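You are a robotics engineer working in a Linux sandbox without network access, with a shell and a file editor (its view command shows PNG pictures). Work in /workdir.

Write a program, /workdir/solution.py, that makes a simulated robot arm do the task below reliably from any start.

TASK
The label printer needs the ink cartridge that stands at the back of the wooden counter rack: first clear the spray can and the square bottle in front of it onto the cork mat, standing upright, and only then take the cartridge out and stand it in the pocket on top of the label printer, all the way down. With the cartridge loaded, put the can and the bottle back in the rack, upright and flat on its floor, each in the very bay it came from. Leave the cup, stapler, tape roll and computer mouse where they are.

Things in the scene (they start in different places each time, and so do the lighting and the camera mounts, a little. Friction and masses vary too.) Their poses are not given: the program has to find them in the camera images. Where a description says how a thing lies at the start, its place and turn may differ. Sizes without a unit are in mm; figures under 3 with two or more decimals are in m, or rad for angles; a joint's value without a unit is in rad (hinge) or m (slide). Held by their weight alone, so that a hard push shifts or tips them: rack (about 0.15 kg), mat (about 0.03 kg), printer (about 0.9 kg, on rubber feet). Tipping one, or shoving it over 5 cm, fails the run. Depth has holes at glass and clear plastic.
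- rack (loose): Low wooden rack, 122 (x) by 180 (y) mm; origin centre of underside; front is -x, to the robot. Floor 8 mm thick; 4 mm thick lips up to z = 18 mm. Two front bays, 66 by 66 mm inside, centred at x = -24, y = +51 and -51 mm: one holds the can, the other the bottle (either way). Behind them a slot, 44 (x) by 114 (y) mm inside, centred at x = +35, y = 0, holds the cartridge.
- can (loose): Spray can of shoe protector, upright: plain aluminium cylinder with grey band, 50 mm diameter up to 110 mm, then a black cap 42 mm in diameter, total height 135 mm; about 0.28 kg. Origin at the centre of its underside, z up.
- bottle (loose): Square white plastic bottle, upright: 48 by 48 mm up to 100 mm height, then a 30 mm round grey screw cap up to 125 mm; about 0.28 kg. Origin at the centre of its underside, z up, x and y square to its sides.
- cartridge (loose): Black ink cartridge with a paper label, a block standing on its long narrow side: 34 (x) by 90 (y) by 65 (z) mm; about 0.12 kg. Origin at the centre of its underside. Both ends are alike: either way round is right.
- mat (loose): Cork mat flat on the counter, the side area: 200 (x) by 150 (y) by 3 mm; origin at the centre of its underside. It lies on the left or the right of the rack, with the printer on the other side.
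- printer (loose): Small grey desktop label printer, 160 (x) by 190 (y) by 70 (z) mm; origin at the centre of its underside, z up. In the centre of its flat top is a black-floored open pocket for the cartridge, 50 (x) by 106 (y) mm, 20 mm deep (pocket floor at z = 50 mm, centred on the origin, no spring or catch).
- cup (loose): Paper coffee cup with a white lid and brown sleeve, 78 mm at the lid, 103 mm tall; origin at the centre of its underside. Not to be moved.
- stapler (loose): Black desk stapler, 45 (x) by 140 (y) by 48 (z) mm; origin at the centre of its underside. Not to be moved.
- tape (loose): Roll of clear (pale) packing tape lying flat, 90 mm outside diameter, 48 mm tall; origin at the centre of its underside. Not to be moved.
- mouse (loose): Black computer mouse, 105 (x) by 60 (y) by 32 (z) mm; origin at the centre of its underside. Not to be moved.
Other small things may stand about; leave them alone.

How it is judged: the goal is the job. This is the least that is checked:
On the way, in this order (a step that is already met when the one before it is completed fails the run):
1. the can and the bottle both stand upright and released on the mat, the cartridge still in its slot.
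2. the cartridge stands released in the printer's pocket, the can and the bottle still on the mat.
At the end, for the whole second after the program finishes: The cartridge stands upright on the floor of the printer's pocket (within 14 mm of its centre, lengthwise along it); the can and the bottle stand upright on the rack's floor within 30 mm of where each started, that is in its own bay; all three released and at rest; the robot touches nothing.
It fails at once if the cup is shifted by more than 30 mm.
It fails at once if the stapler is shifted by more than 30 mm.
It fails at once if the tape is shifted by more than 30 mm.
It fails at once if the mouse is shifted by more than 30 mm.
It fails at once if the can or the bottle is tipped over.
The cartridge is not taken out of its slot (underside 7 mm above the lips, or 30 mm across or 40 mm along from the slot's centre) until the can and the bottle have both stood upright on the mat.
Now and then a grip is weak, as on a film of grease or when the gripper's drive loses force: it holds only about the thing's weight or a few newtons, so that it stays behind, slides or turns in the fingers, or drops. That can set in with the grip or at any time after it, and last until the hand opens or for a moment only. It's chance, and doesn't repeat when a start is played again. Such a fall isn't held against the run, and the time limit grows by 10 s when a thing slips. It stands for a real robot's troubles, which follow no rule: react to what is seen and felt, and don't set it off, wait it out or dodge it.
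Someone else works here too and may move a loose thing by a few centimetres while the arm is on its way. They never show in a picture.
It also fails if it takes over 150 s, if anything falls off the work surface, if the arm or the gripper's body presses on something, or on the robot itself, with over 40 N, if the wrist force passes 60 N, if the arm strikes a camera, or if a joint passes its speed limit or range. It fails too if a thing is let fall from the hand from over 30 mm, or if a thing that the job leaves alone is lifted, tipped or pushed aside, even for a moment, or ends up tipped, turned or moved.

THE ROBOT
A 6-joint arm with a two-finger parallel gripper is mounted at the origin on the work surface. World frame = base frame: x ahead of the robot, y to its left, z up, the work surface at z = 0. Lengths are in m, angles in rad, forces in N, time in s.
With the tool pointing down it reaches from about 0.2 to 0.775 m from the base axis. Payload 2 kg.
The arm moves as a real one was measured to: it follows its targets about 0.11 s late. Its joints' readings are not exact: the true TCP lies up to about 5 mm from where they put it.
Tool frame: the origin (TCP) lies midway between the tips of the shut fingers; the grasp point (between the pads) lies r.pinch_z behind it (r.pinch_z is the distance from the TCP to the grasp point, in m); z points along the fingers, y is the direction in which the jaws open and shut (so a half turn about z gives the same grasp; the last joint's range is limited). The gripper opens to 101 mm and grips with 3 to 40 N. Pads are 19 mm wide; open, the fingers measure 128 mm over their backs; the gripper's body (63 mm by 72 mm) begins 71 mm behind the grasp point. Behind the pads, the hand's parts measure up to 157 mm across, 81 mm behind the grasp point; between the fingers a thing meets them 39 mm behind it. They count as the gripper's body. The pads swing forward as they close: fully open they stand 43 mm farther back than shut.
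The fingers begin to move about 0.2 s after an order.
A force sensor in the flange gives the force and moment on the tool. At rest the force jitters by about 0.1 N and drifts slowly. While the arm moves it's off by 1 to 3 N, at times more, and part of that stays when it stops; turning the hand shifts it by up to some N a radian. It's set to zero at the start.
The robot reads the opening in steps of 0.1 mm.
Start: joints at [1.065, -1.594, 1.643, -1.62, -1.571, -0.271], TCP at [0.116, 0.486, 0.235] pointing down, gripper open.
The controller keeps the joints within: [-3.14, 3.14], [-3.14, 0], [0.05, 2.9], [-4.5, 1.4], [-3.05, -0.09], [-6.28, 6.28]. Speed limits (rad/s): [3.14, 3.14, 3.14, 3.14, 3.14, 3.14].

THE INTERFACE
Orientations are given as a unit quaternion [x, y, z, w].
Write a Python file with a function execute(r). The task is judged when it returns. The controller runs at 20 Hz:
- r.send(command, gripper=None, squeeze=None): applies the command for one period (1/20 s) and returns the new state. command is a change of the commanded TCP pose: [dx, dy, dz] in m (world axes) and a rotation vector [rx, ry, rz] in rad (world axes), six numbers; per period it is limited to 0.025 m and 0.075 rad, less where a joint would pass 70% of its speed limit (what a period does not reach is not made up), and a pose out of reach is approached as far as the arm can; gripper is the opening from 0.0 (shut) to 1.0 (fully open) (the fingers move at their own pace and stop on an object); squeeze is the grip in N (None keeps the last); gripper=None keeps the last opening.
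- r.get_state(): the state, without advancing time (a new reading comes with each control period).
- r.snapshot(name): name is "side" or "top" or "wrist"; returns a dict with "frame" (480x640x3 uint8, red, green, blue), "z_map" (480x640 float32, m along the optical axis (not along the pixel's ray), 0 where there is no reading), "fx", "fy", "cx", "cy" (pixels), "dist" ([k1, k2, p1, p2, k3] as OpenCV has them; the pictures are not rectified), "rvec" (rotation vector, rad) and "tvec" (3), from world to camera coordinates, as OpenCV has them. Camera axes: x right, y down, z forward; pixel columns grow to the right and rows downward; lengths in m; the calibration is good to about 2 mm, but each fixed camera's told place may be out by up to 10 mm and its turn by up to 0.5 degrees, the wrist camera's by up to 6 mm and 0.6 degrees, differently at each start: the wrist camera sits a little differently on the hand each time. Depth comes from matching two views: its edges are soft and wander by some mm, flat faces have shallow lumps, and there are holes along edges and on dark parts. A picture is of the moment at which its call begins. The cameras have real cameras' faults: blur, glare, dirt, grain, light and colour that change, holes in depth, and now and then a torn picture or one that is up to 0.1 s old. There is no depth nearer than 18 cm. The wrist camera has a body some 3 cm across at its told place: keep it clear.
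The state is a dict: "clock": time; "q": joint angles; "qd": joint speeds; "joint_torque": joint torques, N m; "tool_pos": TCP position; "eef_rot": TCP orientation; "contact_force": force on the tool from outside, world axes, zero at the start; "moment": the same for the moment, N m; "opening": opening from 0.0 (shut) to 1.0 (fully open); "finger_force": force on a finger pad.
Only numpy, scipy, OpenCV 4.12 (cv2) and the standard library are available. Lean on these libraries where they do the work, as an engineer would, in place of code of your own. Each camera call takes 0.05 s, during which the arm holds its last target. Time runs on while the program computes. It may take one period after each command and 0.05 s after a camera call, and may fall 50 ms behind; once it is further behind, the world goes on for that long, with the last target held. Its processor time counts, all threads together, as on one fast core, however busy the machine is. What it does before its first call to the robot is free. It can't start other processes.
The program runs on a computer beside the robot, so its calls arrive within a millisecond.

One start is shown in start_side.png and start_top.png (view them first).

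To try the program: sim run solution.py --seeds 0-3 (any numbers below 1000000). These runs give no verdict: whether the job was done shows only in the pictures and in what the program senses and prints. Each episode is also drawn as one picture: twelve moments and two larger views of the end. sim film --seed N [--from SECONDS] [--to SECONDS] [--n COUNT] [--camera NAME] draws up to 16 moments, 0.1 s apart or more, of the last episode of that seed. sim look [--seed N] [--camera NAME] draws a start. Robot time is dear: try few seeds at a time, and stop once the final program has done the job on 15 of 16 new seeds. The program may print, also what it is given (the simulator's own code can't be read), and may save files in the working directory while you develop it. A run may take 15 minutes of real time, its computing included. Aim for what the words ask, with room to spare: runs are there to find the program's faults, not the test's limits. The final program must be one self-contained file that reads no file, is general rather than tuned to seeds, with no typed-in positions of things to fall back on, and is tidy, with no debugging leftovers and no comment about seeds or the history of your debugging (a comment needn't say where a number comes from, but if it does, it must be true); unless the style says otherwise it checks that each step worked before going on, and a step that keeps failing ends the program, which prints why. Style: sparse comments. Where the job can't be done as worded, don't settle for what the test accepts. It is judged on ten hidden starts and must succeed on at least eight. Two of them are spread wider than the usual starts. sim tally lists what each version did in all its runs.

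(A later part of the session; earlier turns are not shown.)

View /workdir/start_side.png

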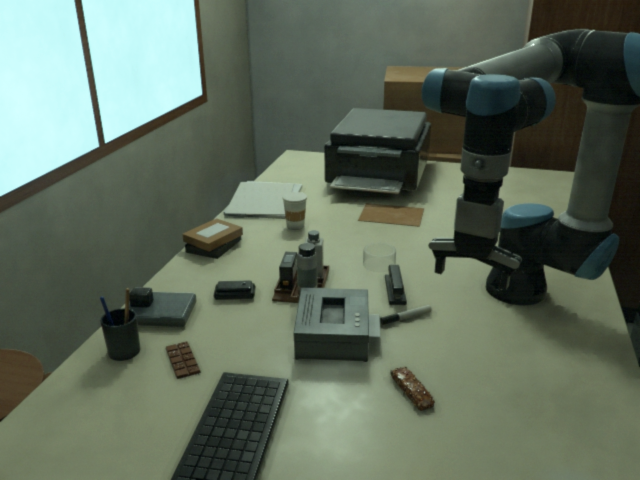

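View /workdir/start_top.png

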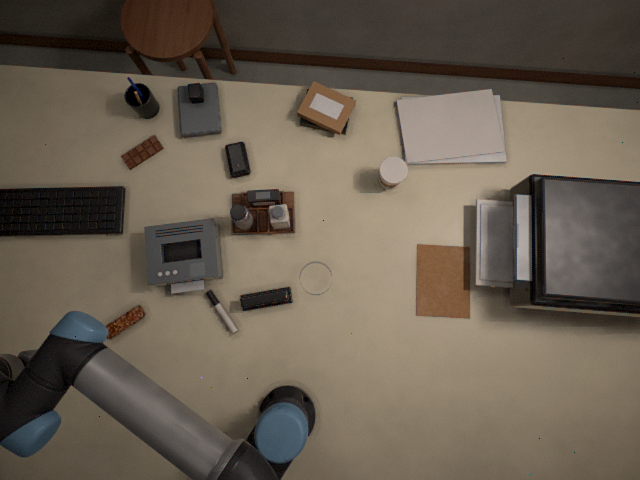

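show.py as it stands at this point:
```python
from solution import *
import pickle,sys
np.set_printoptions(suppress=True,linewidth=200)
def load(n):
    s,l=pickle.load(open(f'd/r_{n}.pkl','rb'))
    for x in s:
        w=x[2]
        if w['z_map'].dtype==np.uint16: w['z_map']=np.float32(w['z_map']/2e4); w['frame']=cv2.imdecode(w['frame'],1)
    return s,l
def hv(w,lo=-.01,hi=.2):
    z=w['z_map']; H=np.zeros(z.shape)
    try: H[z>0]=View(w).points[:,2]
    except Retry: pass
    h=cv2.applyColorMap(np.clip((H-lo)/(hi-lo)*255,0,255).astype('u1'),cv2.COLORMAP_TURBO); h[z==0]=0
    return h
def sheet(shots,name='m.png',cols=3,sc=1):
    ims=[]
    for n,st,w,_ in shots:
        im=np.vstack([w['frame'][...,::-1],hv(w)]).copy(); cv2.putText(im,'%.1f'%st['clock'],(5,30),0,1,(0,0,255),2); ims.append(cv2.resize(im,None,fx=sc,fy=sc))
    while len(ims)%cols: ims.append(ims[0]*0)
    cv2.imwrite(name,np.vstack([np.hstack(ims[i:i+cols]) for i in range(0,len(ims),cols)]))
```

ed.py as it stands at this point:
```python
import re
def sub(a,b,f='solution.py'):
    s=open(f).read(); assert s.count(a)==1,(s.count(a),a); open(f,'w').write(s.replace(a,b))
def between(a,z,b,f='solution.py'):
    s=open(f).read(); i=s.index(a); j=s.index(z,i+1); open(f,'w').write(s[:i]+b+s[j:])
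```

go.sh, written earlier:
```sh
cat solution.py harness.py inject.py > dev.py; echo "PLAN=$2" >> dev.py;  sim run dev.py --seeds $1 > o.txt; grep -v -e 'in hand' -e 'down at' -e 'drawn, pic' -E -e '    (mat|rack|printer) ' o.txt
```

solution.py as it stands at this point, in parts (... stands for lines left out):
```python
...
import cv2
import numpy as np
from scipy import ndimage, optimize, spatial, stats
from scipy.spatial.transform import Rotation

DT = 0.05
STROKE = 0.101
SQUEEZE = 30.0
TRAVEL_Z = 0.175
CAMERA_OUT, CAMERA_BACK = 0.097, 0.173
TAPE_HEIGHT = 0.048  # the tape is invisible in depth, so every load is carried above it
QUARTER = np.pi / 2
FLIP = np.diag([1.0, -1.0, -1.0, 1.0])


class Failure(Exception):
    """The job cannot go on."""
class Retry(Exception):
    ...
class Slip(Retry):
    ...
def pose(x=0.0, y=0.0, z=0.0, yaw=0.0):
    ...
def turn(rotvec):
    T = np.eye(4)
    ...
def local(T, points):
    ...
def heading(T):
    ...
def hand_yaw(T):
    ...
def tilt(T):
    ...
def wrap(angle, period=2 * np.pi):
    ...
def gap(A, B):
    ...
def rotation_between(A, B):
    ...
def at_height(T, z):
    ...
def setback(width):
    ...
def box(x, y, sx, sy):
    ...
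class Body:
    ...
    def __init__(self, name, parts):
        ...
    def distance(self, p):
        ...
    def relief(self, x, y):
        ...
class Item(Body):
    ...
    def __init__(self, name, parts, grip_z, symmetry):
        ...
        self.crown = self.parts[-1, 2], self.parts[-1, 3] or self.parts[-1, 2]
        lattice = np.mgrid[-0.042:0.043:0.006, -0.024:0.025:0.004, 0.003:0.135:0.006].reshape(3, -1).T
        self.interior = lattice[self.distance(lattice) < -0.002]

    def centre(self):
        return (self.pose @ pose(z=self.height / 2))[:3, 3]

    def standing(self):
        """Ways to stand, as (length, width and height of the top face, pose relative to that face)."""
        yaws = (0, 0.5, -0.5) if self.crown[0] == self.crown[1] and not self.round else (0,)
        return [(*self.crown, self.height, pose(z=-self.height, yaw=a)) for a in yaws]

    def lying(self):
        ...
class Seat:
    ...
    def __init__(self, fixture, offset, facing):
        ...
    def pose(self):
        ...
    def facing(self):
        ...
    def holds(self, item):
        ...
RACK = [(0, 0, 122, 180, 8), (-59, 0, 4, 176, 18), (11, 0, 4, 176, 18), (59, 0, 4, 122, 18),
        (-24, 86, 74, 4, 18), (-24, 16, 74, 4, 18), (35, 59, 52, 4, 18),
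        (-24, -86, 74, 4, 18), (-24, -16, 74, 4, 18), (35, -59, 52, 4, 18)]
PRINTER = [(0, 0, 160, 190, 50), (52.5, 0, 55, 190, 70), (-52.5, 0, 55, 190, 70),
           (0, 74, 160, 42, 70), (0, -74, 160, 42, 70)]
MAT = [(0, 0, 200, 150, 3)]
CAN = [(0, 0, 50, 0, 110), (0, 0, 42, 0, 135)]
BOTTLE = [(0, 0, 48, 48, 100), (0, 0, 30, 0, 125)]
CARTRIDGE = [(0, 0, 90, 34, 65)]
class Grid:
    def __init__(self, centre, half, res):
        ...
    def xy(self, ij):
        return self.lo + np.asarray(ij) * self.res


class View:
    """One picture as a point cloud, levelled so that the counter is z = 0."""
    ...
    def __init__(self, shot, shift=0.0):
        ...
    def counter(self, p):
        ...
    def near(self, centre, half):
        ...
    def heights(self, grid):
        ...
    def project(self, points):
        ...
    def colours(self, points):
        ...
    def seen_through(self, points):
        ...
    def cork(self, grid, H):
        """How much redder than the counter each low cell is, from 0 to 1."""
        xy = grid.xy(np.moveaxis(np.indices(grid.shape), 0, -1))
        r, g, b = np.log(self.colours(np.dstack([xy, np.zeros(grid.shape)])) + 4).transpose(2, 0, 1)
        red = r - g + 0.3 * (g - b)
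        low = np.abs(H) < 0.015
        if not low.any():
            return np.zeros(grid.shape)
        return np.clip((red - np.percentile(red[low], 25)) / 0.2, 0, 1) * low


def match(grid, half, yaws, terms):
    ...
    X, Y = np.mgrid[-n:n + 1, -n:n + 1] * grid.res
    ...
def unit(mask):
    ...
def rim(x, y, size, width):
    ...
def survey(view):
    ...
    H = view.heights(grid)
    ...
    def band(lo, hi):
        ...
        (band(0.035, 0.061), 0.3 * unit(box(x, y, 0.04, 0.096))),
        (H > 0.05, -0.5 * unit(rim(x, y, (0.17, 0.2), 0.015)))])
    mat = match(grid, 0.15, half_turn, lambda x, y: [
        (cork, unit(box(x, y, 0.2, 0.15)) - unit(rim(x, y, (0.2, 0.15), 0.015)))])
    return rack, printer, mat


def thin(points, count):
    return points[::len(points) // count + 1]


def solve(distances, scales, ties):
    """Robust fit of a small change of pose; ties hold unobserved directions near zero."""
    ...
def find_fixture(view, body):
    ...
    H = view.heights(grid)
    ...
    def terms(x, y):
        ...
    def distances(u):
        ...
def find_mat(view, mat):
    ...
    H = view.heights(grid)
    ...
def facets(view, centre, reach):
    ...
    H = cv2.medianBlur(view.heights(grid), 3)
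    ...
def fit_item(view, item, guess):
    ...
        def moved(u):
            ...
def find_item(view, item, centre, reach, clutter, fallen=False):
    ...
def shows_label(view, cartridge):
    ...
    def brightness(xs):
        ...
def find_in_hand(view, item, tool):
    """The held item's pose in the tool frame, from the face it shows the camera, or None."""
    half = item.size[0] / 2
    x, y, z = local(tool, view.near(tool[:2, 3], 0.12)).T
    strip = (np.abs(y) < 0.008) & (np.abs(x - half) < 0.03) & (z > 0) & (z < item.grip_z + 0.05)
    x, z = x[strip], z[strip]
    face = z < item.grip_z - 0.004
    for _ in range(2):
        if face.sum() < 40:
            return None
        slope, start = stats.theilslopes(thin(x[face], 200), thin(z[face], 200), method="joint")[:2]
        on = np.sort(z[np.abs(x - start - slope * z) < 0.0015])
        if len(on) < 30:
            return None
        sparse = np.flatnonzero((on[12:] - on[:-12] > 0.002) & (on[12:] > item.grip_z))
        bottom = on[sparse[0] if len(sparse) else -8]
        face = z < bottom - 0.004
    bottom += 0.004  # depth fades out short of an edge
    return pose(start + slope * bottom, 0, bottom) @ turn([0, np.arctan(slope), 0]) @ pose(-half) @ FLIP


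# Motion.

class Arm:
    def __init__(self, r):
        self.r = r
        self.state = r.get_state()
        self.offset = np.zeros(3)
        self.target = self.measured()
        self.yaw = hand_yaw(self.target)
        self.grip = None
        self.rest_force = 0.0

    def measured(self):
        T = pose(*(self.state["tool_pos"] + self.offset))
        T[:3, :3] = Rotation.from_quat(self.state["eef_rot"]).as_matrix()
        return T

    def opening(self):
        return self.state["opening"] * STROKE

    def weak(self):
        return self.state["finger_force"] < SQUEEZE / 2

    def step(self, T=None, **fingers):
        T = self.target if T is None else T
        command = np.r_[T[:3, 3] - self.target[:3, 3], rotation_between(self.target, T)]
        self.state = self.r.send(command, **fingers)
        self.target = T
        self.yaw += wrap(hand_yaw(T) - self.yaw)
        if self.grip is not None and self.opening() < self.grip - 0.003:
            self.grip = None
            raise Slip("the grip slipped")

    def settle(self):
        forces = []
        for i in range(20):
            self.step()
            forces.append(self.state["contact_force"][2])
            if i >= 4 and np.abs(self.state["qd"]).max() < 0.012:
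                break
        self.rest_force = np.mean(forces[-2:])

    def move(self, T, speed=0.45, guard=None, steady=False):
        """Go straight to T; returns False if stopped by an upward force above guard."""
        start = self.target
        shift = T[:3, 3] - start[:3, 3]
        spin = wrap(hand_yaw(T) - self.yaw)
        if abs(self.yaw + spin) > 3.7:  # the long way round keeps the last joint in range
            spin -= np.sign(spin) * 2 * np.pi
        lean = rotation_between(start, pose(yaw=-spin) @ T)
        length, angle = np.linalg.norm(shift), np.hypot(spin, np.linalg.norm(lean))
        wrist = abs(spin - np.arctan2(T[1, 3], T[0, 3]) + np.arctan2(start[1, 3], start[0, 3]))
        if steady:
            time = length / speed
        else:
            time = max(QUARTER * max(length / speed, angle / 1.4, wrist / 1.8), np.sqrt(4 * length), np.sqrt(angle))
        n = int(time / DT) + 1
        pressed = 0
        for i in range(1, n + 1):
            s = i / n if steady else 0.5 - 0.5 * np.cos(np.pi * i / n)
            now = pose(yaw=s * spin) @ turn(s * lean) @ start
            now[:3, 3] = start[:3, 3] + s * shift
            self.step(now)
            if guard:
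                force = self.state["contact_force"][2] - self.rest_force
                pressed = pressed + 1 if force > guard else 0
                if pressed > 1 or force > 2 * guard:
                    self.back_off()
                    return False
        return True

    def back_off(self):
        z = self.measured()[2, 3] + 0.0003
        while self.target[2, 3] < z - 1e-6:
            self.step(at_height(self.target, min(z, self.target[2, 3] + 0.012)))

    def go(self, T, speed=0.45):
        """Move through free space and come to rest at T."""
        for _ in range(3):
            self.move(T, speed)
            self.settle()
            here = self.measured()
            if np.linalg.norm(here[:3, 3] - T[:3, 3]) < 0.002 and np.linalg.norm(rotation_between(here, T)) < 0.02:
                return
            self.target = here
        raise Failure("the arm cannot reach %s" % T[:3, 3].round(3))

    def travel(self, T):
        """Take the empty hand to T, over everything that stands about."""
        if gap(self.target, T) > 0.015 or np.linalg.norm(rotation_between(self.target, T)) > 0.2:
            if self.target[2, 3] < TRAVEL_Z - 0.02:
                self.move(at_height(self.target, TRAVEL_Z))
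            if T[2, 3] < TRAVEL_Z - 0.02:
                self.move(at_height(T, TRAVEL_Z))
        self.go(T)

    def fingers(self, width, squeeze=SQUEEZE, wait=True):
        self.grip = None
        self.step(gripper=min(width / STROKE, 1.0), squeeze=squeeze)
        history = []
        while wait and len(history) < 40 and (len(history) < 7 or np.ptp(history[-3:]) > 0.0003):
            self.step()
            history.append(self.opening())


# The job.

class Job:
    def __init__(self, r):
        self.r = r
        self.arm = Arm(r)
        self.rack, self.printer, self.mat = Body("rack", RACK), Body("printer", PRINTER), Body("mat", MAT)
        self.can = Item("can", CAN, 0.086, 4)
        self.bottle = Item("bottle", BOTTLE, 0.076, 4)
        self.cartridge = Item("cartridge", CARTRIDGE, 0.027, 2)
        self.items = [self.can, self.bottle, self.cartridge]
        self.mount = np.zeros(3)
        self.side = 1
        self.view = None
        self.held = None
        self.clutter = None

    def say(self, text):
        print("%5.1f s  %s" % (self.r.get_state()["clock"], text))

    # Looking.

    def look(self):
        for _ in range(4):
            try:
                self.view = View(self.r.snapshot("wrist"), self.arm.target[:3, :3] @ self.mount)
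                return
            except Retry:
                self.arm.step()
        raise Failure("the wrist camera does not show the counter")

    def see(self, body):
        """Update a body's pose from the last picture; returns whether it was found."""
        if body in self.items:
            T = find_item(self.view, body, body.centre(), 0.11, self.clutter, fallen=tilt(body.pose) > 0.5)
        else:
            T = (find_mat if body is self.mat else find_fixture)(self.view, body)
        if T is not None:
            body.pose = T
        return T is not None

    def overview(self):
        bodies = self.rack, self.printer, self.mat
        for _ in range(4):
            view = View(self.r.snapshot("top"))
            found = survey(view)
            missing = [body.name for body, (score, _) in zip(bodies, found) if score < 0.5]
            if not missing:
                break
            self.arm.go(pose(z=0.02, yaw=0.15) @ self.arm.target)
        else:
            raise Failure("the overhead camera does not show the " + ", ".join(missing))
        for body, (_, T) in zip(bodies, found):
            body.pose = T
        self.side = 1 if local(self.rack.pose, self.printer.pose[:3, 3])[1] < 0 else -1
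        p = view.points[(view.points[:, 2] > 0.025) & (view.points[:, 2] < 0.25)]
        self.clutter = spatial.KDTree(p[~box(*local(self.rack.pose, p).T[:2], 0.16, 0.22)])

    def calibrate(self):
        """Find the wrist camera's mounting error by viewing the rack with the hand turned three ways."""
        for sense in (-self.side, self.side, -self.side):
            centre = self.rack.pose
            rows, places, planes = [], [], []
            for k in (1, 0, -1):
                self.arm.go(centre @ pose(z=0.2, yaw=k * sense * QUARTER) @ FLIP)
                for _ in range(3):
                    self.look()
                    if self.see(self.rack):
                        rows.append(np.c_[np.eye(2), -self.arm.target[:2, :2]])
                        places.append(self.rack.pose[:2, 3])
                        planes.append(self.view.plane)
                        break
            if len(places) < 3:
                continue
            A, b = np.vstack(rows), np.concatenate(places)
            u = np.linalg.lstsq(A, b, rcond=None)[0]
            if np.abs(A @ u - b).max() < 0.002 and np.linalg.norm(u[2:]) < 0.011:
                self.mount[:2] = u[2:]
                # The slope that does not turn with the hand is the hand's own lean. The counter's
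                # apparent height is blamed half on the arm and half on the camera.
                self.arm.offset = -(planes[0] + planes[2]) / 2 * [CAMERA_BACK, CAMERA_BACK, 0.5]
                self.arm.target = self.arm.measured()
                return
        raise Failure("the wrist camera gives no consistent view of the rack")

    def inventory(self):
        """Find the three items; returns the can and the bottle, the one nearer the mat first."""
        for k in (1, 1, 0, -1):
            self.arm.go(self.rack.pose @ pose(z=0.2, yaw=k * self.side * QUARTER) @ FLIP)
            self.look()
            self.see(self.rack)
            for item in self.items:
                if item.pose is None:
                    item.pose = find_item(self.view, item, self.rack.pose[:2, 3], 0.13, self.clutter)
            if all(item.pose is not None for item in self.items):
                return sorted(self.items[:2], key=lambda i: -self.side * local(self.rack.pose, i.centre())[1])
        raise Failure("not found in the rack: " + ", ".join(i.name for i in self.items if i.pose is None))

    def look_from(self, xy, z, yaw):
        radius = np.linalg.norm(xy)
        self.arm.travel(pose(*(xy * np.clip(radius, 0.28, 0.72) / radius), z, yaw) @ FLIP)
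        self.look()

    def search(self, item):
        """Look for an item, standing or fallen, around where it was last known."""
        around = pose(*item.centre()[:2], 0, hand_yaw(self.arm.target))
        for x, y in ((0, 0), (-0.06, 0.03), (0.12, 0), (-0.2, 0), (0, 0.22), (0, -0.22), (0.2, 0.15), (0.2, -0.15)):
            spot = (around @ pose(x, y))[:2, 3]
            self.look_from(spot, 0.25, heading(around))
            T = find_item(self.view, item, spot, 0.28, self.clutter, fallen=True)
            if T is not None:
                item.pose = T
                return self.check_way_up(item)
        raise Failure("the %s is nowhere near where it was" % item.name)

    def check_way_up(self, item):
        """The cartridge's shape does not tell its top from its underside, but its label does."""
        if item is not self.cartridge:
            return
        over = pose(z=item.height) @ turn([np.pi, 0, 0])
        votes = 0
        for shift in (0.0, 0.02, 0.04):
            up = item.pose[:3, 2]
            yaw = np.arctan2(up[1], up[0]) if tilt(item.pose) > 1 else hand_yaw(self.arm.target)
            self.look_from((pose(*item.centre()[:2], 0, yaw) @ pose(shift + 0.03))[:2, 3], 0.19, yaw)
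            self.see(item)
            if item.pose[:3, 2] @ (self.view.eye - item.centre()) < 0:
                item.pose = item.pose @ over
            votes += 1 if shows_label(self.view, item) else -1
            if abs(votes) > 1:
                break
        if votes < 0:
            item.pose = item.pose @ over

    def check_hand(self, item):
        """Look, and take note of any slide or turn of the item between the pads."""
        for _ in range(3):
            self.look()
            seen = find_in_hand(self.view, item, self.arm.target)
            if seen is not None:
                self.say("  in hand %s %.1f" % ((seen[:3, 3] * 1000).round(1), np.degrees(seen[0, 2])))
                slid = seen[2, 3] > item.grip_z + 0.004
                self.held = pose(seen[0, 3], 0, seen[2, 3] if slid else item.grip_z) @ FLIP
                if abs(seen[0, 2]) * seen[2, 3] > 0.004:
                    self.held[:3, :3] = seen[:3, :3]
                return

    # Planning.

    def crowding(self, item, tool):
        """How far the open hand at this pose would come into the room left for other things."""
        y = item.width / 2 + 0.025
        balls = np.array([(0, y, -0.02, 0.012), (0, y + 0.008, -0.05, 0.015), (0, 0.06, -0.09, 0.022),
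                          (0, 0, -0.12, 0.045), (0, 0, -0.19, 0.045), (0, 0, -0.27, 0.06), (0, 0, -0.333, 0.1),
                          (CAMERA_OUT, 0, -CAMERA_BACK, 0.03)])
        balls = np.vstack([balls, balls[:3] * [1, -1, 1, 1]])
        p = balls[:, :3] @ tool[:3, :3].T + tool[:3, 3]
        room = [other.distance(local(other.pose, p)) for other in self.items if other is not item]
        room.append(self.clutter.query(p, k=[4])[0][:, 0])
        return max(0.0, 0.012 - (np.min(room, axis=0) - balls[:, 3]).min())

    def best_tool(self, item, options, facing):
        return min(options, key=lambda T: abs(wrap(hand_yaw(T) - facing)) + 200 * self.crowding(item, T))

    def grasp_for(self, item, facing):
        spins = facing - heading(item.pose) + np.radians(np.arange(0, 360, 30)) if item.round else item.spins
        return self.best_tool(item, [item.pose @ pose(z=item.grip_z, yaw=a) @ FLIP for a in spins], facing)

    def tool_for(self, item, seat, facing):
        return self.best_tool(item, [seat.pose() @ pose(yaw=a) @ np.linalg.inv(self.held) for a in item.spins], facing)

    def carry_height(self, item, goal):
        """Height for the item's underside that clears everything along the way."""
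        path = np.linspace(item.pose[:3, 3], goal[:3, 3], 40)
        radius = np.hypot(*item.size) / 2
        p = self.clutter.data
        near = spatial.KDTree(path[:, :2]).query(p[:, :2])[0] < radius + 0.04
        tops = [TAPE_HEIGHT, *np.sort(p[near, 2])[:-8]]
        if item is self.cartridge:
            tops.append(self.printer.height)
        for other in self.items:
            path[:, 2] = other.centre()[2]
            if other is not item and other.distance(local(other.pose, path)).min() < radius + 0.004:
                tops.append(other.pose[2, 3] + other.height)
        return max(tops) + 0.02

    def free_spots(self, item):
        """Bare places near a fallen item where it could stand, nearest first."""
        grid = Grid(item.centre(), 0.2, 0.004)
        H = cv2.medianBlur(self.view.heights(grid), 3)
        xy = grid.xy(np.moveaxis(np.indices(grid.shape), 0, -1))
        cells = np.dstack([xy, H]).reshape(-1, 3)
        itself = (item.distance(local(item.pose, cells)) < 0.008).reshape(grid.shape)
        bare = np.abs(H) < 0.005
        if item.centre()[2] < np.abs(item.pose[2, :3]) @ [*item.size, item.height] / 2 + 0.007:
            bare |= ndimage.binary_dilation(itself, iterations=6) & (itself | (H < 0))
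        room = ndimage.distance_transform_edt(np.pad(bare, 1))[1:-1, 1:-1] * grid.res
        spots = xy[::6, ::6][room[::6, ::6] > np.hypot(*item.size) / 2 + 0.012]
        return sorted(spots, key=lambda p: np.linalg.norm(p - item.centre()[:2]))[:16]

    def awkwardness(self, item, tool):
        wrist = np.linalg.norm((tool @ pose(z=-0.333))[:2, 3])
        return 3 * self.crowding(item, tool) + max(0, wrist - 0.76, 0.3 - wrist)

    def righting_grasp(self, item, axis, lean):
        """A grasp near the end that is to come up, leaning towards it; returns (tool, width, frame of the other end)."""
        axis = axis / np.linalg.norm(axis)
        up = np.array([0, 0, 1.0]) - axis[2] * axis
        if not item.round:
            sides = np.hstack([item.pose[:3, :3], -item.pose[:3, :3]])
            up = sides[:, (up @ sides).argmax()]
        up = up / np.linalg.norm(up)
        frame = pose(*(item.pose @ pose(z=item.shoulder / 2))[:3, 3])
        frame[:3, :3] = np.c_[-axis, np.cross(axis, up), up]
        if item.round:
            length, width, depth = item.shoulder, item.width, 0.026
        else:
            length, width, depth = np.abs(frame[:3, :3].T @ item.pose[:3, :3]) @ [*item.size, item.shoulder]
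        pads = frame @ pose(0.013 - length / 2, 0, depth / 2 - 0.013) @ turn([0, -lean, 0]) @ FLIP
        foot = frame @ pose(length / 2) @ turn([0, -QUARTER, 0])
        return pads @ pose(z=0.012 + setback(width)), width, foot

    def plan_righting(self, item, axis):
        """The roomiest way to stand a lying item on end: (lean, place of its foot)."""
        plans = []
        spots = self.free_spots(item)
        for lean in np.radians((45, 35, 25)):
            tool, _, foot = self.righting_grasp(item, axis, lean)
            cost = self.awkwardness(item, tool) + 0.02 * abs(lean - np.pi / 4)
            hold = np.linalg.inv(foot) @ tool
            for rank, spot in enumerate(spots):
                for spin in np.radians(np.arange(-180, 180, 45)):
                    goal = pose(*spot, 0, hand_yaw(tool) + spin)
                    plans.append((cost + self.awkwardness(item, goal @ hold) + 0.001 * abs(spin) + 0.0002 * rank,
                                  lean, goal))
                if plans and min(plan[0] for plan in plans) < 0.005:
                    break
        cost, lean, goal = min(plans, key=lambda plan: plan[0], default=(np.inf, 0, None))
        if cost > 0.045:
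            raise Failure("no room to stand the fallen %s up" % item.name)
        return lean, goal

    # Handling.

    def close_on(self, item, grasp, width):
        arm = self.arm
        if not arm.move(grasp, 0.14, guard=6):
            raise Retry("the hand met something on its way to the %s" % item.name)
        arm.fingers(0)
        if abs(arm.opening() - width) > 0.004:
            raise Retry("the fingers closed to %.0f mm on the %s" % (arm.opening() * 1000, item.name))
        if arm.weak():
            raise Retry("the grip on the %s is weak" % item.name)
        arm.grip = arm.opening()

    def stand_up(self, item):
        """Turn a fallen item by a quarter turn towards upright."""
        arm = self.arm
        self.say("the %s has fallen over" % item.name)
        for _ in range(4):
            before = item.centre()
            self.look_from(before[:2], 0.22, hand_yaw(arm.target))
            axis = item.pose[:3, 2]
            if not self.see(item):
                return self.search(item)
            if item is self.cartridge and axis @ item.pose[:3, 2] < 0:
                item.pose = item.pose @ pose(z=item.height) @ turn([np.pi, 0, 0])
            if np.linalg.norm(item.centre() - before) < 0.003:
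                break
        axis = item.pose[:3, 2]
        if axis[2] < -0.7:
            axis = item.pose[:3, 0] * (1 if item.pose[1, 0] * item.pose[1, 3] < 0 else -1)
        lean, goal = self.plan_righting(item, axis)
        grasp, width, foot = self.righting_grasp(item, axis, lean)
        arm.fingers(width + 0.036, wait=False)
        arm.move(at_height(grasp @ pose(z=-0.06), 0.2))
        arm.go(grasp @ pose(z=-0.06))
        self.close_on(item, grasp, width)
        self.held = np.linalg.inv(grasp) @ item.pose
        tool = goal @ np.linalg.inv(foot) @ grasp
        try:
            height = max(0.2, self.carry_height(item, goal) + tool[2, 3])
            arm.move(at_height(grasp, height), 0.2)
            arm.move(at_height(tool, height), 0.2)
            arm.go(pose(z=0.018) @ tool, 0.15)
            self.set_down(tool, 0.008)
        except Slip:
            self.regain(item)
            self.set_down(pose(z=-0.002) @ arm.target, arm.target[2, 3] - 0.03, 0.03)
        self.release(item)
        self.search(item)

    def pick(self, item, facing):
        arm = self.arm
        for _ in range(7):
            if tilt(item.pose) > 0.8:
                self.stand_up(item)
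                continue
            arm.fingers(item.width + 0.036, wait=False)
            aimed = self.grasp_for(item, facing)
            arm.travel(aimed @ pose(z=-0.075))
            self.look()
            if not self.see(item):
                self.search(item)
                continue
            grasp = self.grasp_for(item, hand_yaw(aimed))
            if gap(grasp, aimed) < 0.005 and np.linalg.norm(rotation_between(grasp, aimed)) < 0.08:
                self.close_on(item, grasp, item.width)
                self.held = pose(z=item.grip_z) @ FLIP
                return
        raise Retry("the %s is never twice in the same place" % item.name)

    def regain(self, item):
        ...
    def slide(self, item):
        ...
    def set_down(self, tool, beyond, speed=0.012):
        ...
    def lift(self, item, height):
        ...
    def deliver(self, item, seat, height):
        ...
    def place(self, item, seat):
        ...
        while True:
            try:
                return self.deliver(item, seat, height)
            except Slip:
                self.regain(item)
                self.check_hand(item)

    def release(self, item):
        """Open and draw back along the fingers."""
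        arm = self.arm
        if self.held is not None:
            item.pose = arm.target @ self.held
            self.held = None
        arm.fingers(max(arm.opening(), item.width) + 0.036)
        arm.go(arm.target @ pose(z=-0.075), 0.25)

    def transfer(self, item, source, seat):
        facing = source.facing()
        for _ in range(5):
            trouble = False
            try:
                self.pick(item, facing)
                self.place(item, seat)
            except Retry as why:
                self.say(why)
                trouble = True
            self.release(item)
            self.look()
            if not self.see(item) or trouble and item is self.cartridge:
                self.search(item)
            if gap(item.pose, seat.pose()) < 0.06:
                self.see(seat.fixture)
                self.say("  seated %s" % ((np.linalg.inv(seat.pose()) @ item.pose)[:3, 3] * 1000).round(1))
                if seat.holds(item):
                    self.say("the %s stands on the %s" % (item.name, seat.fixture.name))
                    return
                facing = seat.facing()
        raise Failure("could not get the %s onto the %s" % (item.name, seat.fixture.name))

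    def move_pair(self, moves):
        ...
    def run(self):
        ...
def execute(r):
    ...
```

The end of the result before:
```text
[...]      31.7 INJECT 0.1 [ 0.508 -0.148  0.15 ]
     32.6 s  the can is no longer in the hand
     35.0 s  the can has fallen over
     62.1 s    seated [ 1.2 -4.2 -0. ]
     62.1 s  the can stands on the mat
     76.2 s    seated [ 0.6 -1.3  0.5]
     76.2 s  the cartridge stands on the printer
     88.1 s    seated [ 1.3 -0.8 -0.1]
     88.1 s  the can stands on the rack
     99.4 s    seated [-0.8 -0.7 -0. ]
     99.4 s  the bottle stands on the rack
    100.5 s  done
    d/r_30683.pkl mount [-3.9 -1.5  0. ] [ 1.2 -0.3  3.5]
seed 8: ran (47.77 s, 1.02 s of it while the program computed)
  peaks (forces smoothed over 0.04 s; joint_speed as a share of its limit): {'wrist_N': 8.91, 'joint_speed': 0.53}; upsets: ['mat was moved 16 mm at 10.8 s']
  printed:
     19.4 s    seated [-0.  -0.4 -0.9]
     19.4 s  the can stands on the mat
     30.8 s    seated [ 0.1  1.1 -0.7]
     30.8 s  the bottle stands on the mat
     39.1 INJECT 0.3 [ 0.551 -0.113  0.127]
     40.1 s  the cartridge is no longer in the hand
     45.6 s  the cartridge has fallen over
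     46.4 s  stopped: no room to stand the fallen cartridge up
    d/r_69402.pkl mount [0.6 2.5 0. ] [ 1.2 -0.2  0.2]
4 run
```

```bash
cd /workdir; sim film --seed 5 --from 31 --to 53 --n 16 --camera side; python3 -c "
from show import *
s,l=load(69402); sheet(s[-6:],sc=.9)"
```

View /workdir/m.png

```text
picture: /workdir/pics/part_0_5.png
```

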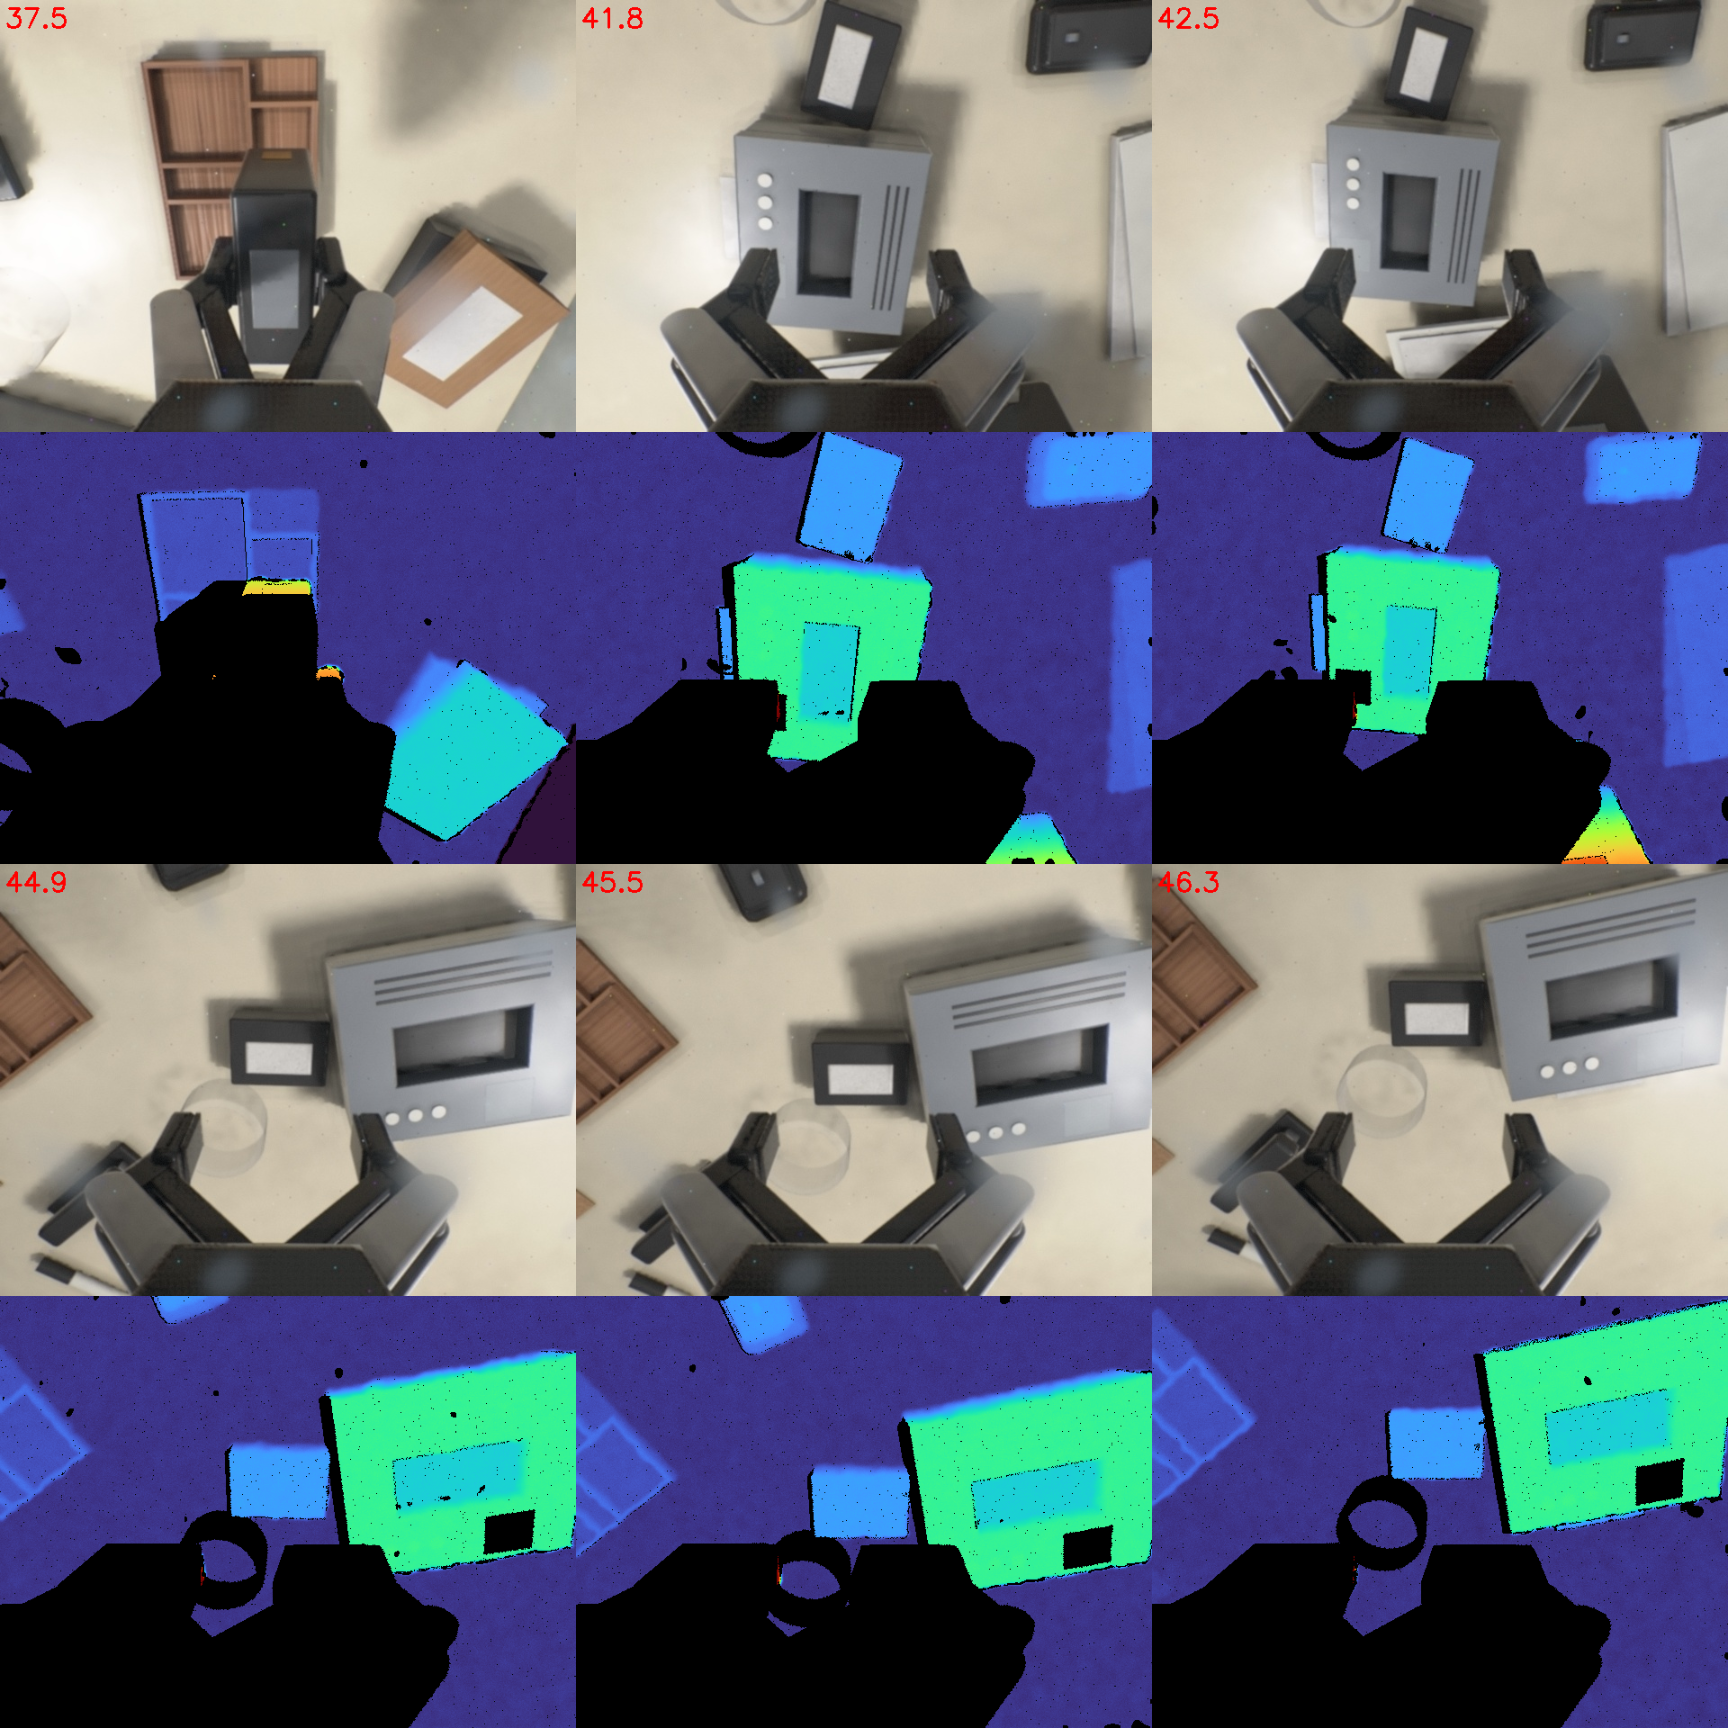

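View /workdir/pics/part_0_5.png

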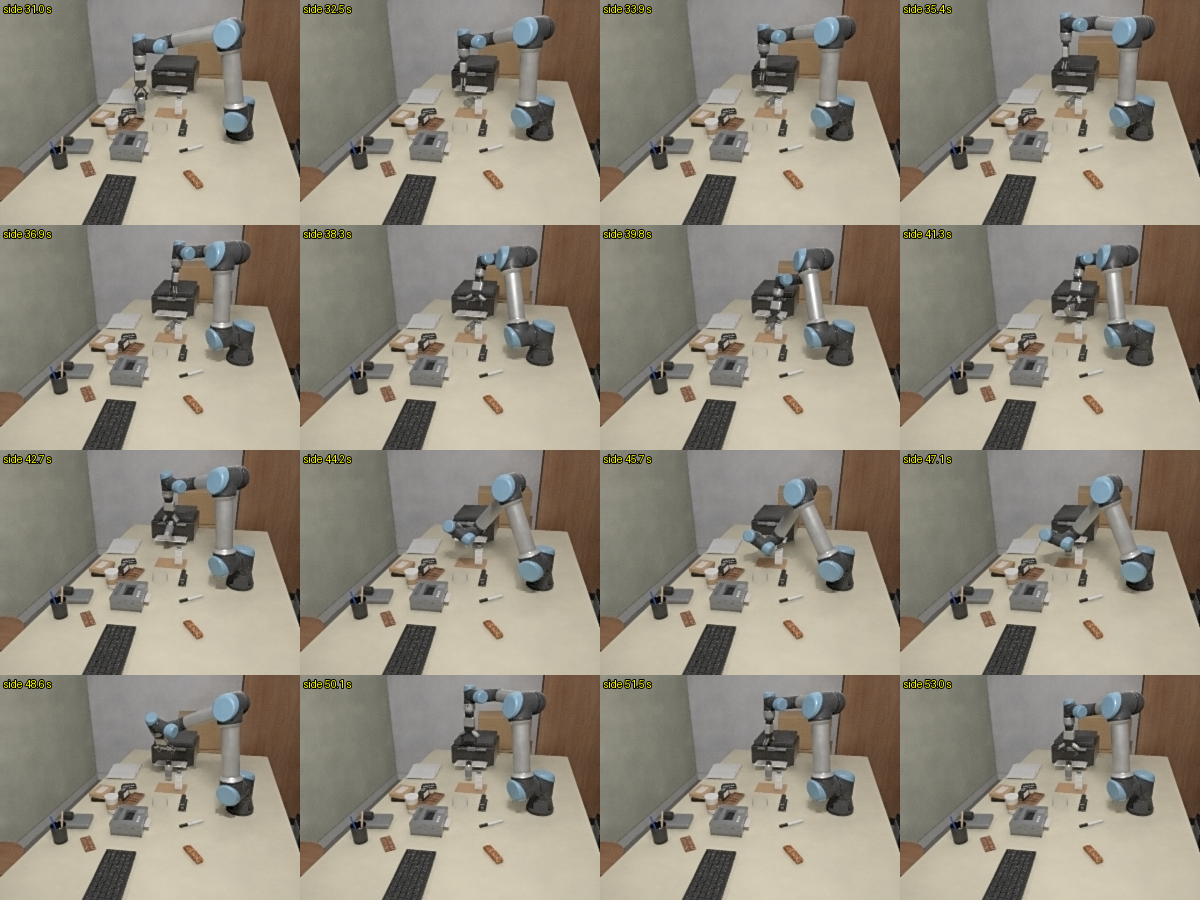

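```bash
cd /workdir; cat > e6.py <<'E'
from ed import *
sub('''def thin(points''','''def find_tape(view):
    """Points on the clear tape roll, which shows only as a ring of holes in the depth."""
    grid = Grid((0.5, 0), (0.35, 0.55), 0.004)
    uv = view.project(np.dstack([grid.cells(), np.full(grid.shape, TAPE_HEIGHT / 2)]))[0]
    holes = cv2.remap(np.float32(view.depth == 0), uv, None, cv2.INTER_LINEAR)
    score, T = match(grid, 0.065, [0], lambda x, y: [
        (holes, unit(abs(np.hypot(x, y) - 0.043) < 0.004) - unit(abs(np.hypot(x, y) - 0.06) < 0.004))])
    ring = [(T @ pose(yaw=a) @ pose(0.045, 0, z))[:3, 3]
            for a in np.radians(np.arange(0, 360, 5)) for z in (0.02, 0.035, TAPE_HEIGHT)]
    return np.array(ring)[:len(ring) if score > 0.4 else 0]


def thin(points''')
sub('''        return self.lo + np.asarray(ij) * self.res
''','''        return self.lo + np.asarray(ij) * self.res

    def cells(self):
        return self.xy(np.moveaxis(np.indices(self.shape), 0, -1))
''')
sub('''        xy = grid.xy(np.moveaxis(np.indices(grid.shape), 0, -1))
        r, g, b = np.log(self.colours(np.dstack([xy, ''','''        r, g, b = np.log(self.colours(np.dstack([grid.cells(), ''')
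sub("spatial.KDTree(p[~box(*local(self.rack.pose, p).T[:2], 0.16, 0.22)])","spatial.KDTree(np.vstack([p[~box(*local(self.rack.pose, p).T[:2], 0.16, 0.22)], find_tape(view)]))")
sub("TAPE_HEIGHT = 0.048  # the tape is invisible in depth, so every load is carried above it","TAPE_HEIGHT = 0.048")
between("    def crowding","        balls = np.vstack",'''    def crowding(self, item, tool, opening):
        """How far the open hand at this pose would come into the margin left around other things."""
        opening = min(opening, STROKE)
        y, z = opening / 2 + 0.006, -setback(opening)
        balls = np.array([(0, y, z - 0.008, 0.009), (0, y + 0.004, z - 0.035, 0.014), (0, y + 0.004, -0.09, 0.022),
                          (0, 0, -0.12, 0.045), (0, 0, -0.19, 0.045), (0, 0, -0.27, 0.06), (0, 0, -0.333, 0.1),
                          (CAMERA_OUT, 0, -CAMERA_BACK, 0.03)])
''')
sub("return max(0.0, 0.012 - (np.min","return max(0.0, 0.015 - (np.min")
sub("        return min(options, key=lambda T: abs(wrap(hand_yaw(T) - facing)) + 200 * self.crowding(item, T))",
"        return min(options, key=lambda T: abs(wrap(hand_yaw(T) - facing))\n                   + 200 * self.crowding(item, T, item.width + SLACK))")
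sub("SQUEEZE = 30.0\n","SQUEEZE = 30.0\nSLACK, TIGHT = 0.036, 0.02  # spare opening around a standing and a fallen item\n")
sub("arm.fingers(item.width + 0.036, wait=False)","arm.fingers(item.width + SLACK, wait=False)")
sub('''    def standing(self):''','''    def extent(self, direction):
        return np.abs(direction @ self.pose[:3, :3]) @ [*self.size, self.shoulder]

    def depth(self):
        """The height of a lying item."""
        return self.width if self.round else self.extent(np.array([0, 0, 1]))

    def standing(self):''')
between("    def free_spots","    # Handling.",'''    def free_spots(self, item, radius):
        """Bare places around a fallen item, nearest first."""
        grid = Grid(item.centre(), 0.25, 0.004)
        H = cv2.medianBlur(self.view.heights(grid), 3)
        xy = grid.cells()
        bare = np.abs(H) < 0.005
        if item.centre()[2] < item.depth() / 2 + 0.007:
            itself = item.distance(local(item.pose, np.dstack([xy, H]).reshape(-1, 3))).reshape(grid.shape) < 0.008
            bare |= ndimage.binary_dilation(itself, iterations=4) & (itself | (H < 0))
        specks = ~bare & ~ndimage.binary_opening(~bare, iterations=2) & (H < 0)
        room = ndimage.distance_transform_edt(np.pad(bare | specks, 1))[1:-1, 1:-1] * grid.res
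        spots = xy[::7, ::7][room[::7, ::7] > radius + 0.012]
        tape_free = self.clutter.query(np.c_[spots, np.full(len(spots), 0.03)], k=[4])[0][:, 0] > radius + 0.008
        return sorted(spots[tape_free], key=lambda p: np.linalg.norm(p - item.centre()[:2]))[:20]

    def awkwardness(self, item, tool, width):
        wrist = np.linalg.norm((tool @ pose(z=-0.333))[:2, 3])
        return self.crowding(item, tool, width + TIGHT) + max(0, wrist - 0.76, 0.3 - wrist) / 3

    def lying_frame(self, item, axis):
        """A frame in the middle of a lying item, with x along axis and z up; and the item's sizes in it."""
        up = np.array([0, 0, 1.0]) - axis[2] * axis
        if not item.round:
            sides = np.hstack([item.pose[:3, :3], -item.pose[:3, :3]])
            up = sides[:, (up @ sides).argmax()]
        up = up / np.linalg.norm(up)
        frame = item.pose @ pose(z=item.shoulder / 2)
        frame[:3, :3] = np.c_[axis, np.cross(up, axis), up]
        return frame, (item.shoulder, *item.size) if item.round else [item.extent(v) for v in frame[:3, :3].T]

    def righting_grasp(self, item, axis, lean):
        """A grasp near the end that is to come up, leaning towards it: (tool, width, frame of the other end)."""
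        frame, (length, width, depth) = self.lying_frame(item, -axis)
        pads = frame @ pose(0.013 - length / 2, 0, 0 if item.round else depth / 2 - 0.013) @ turn([0, -lean, 0])
        return pads @ FLIP @ pose(z=0.012 + setback(width)), width, frame @ pose(length / 2) @ turn([0, -QUARTER, 0])

    def plan_righting(self, item, axis):
        """Plans (cost, grasp, width, final tool) that stand a lying item on end."""
        spots = self.free_spots(item, np.hypot(*item.size) / 2)
        for lean in np.radians((45, 35, 25)):
            grasp, width, foot = self.righting_grasp(item, axis, lean)
            cost = self.awkwardness(item, grasp, width) + 0.006 * abs(lean - np.pi / 4)
            for rank, spot in enumerate(spots if cost < 0.012 else []):
                for spin in np.radians(np.arange(-180, 180, 45)):
                    tool = pose(*spot, 0, hand_yaw(grasp) + spin) @ np.linalg.inv(foot) @ grasp
                    yield cost + self.awkwardness(item, tool, width) + 3e-4 * abs(spin) + 5e-5 * rank, grasp, width, tool

    def plan_freeing(self, item, axis):
        """Plans that only move a lying item to where it can be stood up."""
        spots = self.free_spots(item, np.hypot(item.size[0], item.height) / 2)
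        later, later_width, _ = self.righting_grasp(item, axis, np.pi / 4)
        frame, sizes = self.lying_frame(item, axis)
        for k, width in enumerate((sizes[1], sizes[0]) * 2):
            grasp = frame @ pose(z=max(0.008 - sizes[2] / 2, sizes[2] / 2 - 0.025) - setback(width), yaw=k * QUARTER) @ FLIP
            cost = self.awkwardness(item, grasp, width) + 3e-4 * abs(wrap(hand_yaw(grasp) - self.arm.yaw))
            for spot in spots if width < 0.095 else []:
                for spin in np.radians(np.arange(-180, 180, 45)):
                    move = pose(*spot, sizes[2] / 2, heading(frame) + spin) @ np.linalg.inv(frame)
                    yield (cost + self.awkwardness(item, move @ grasp, width) + 3e-4 * abs(spin)
                           + self.awkwardness(item, move @ later, later_width), grasp, width, move @ grasp)

''')
between("        lean, goal = self.plan_righting","    def pick",'''        for plans, limit in ((self.plan_righting, 0.011), (self.plan_freeing, 0.018)):
            cost, *plan = min(plans(item, axis), key=lambda p: p[0], default=[np.inf])
            self.say("  %s %.4f" % (plans.__name__, cost))
            if cost < limit:
                return self.shift(item, *plan)
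        raise Retry("no room to stand the fallen %s up" % item.name)

    def shift(self, item, grasp, width, tool):
        """Take a fallen item at grasp and put it down with the hand at tool."""
        arm = self.arm
        arm.fingers(width + TIGHT, wait=False)
        arm.move(at_height(grasp @ pose(z=-0.06), 0.2))
        arm.go(grasp @ pose(z=-0.06))
        self.close_on(item, grasp, width)
        self.held = np.linalg.inv(grasp) @ item.pose
        try:
            height = self.carry_height(item, tool) + max(tool[2, 3] + 0.02, 0.06)
            arm.move(at_height(grasp, height), 0.2)
            arm.move(at_height(tool, height), 0.2)
            arm.go(pose(z=0.018) @ tool, 0.15)
            self.set_down(tool, 0.008)
        except Slip:
            self.regain(item)
            self.set_down(arm.target, arm.target[2, 3] - 0.025, 0.025)
        self.release(item, width + TIGHT)
        self.search(item)

''')
sub("def release(self, item):","def release(self, item, opening):")
sub("arm.fingers(max(arm.opening(), item.width) + 0.036)","arm.fingers(opening)")
sub("            self.release(item)\n","            self.release(item, max(item.width + SLACK, self.arm.opening() + 0.01))\n")
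sub('''        arm.go(arm.target @ pose(z=-0.075), 0.25)''','''        if arm.target[2, 3] < 0.2:
            arm.go(arm.target @ pose(z=-0.075), 0.25)''')
sub("def stand_up(self, item):\n        \"\"\"Turn a fallen item by a quarter turn towards upright.","def stand_up(self, item):\n        \"\"\"Give a fallen item a quarter turn towards upright, or first get it clear of its neighbours.")
E
python3 e6.py; cat > t7.py <<'E'
from show import *
import glob,time
for f in glob.glob('d/cap_*.pkl'):
    t=find_tape(View(pickle.load(open(f,'rb'))[0][2])); print(len(t),t.mean(0).round(3))
s,l=load(69402)
class Rr:
    def get_state(s): return l[-1][0]
    def snapshot(self,n): return s[0][2]
j=Job(Rr()); j.overview(); d=s[-1][3]
for b in j.items+[j.rack,j.mat,j.printer]: b.pose=d['poses'][b.name]
j.view=View(s[-1][2],d['target'][:3,:3]@d['mount']); it=j.cartridge; print(it.pose.round(2))
for P in (j.plan_righting,j.plan_freeing):
    t=time.time(); p=list(P(it,it.pose[:3,2])); print(len(p),time.time()-t)
    if p: print(*[np.round(x,3) for x in min(p,key=lambda p:p[0])],sep='\n')
print(len(j.free_spots(it,.055)))
E
python3 t7.py
```

```text
216 [0.342 0.022 0.034]
216 [ 0.334 -0.078  0.034]
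216 [0.45  0.054 0.034]
216 [ 0.402 -0.066  0.034]
216 [ 0.39  -0.074  0.034]
216 [ 0.438 -0.094  0.034]
[[ 0.42  0.   -0.91  0.51]
 [ 0.91  0.    0.42 -0.2 ]
 [ 0.   -1.   -0.    0.02]
 [ 0.    0.    0.    1.  ]]
0 0.015602827072143555
160 0.07819056510925293
0.015
[[-0.422 -0.907  0.003  0.479]
 [-0.907  0.422  0.003 -0.183]
 [-0.004 -0.001 -1.    -0.004]
 [ 0.     0.     0.     1.   ]]
0.065
[[-0.907  0.422  0.     0.537]
 [ 0.422  0.907  0.    -0.125]
 [ 0.    -0.    -1.    -0.004]
 [ 0.     0.     0.     1.   ]]
6
```

```bash
cd /workdir; python3 - <<'E'
from ed import *
sub("""            grasp = frame @ pose(z=max(0.008 - sizes[2] / 2, sizes[2] / 2 - 0.025) - setback(width), yaw=k * QUARTER) @ FLIP
""","""            tips = max(0.012, sizes[2] - 0.034) - sizes[2] / 2
            grasp = frame @ pose(z=tips - setback(width), yaw=k * QUARTER) @ FLIP
""")
E
sh go.sh 0,2,6,8 "{0:[(3,3.0,.1)],68017:[(1,2.3,.1),(3,2.9,.1)],13977:[(2,2.5,.1)],69402:[(3,3.0,.3)]}"
```

```text
seed 0: ran (92.07 s, 1.97 s of it while the program computed)
  peaks (forces smoothed over 0.04 s; joint_speed as a share of its limit): {'wrist_N': 12.48, 'joint_speed': 0.6}
  printed:
     14.3 INJECT 0.1 [0.559 0.208 0.168]
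     15.2 s  the bottle is no longer in the hand
     17.5 s  the bottle has fallen over
     19.2 s    plan_righting 0.0012
     37.1 INJECT 0.1 [0.415 0.353 0.143]
     38.0 s  the bottle is no longer in the hand
     39.8 s    seated [ 8.4 -6.1 -0.2]
     39.8 s  the bottle stands on the mat
     50.8 s    seated [ 0.7  1.8 -0.3]
     50.8 s  the can stands on the mat
     65.4 s    seated [-0.3  0.2  0.4]
     65.4 s  the cartridge stands on the printer
     78.0 s    seated [ 2.1  0.1 -0.3]
     78.0 s  the can stands on the rack
     89.7 s    seated [-0.9 -0.8 -0.2]
     89.7 s  the bottle stands on the rack
     90.7 s  done
    d/r_68017.pkl mount [ 2.3 -3.2  0. ] [ 1.2 -0.3  0.7]
seed 2: ran (88.33 s, 1.93 s of it while the program computed)
  peaks (forces smoothed over 0.04 s; joint_speed as a share of its limit): {'wrist_N': 13.47, 'joint_speed': 0.56}; upsets: ['mat was moved 19 mm at 14.0 s']
  printed:
     19.3 s    seated [1.  3.  0.4]
     19.3 s  the bottle stands on the mat
     29.8 s    seated [0.3 1.2 0.6]
     29.8 s  the can stands on the mat
     40.1 s  the grip on the cartridge is weak
     47.9 s  the cartridge is no longer in the hand
     62.8 s    seated [0.5 0.3 0.9]
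     62.8 s  the cartridge stands on the printer
     74.1 s    seated [ 1.2 -0.4  0.6]
     74.1 s  the can stands on the rack
     85.9 s    seated [ 0.2 -0.   0.4]
     85.9 s  the bottle stands on the rack
     86.9 s  done
    d/r_65416.pkl mount [ 4.3 -0.5  0. ] [ 1.2 -0.2  2.7]
seed 6: ran (81.18 s, 1.88 s of it while the program computed)
  peaks (forces smoothed over 0.04 s; joint_speed as a share of its limit): {'wrist_N': 14.1, 'joint_speed': 0.63}
  printed:
     18.9 s    seated [ 1.1  2.6 -0.4]
     18.9 s  the can stands on the mat
     25.1 INJECT 0.1 [0.465 0.156 0.145]
     26.0 s  the bottle is no longer in the hand
     39.4 s    seated [ 0.1  1.9 -0.4]
     39.4 s  the bottle stands on the mat
     54.0 s    seated [ 0.1 -0.5  0.2]
     54.0 s  the cartridge stands on the printer
     67.2 s    seated [ 2.  -0.6 -0.5]
     67.2 s  the bottle stands on the rack
     78.8 s    seated [-0.2  0.4 -0.5]
     78.8 s  the can stands on the rack
     79.8 s  done
    d/r_13977.pkl mount [-1.1 -2.3  0. ] [ 1.2 -0.4 -0.8]
seed 8: ran (140.16 s, 2.01 s of it while the program computed)
  peaks (forces smoothed over 0.04 s; joint_speed as a share of its limit): {'wrist_N': 12.61, 'joint_speed': 0.7}; upsets: ['mat was moved 16 mm at 10.7 s']
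  printed:
     18.6 s    seated [ 0.4 -0.4 -0.9]
     18.6 s  the can stands on the mat
     30.0 s    seated [ 0.4  1.2 -0.6]
     30.0 s  the bottle stands on the mat
     38.4 INJECT 0.3 [ 0.55  -0.112  0.127]
     39.4 s  the cartridge is no longer in the hand
     46.5 s  the cartridge has fallen over
     47.4 s    plan_righting 0.0092
     62.0 s  the cartridge has fallen over
     62.9 s    plan_righting inf
     62.9 s    plan_freeing inf
     62.9 s  no room to stand the fallen cartridge up
     65.4 s  the cartridge has fallen over
     66.2 s    plan_righting 0.0002
     71.2 s  the cartridge is no longer in the hand
     76.1 s  the cartridge has fallen over
     76.9 s    plan_righting 0.0003
     90.2 s  the cartridge has fallen over
     91.1 s    plan_righting 0.0002
    114.2 s    seated [-0.2  1.2 -0.2]
    114.2 s  the cartridge stands on the printer
    126.5 s    seated [ 0.2  0.2 -0.7]
    126.5 s  the bottle stands on the rack
    137.7 s    seated [-0.   0.5 -0.9]
    137.7 s  the can stands on the rack
    138.7 s  done
    d/r_69402.pkl mount [0.6 2.4 0. ] [ 1.2 -0.2  0.2]
4 run
```

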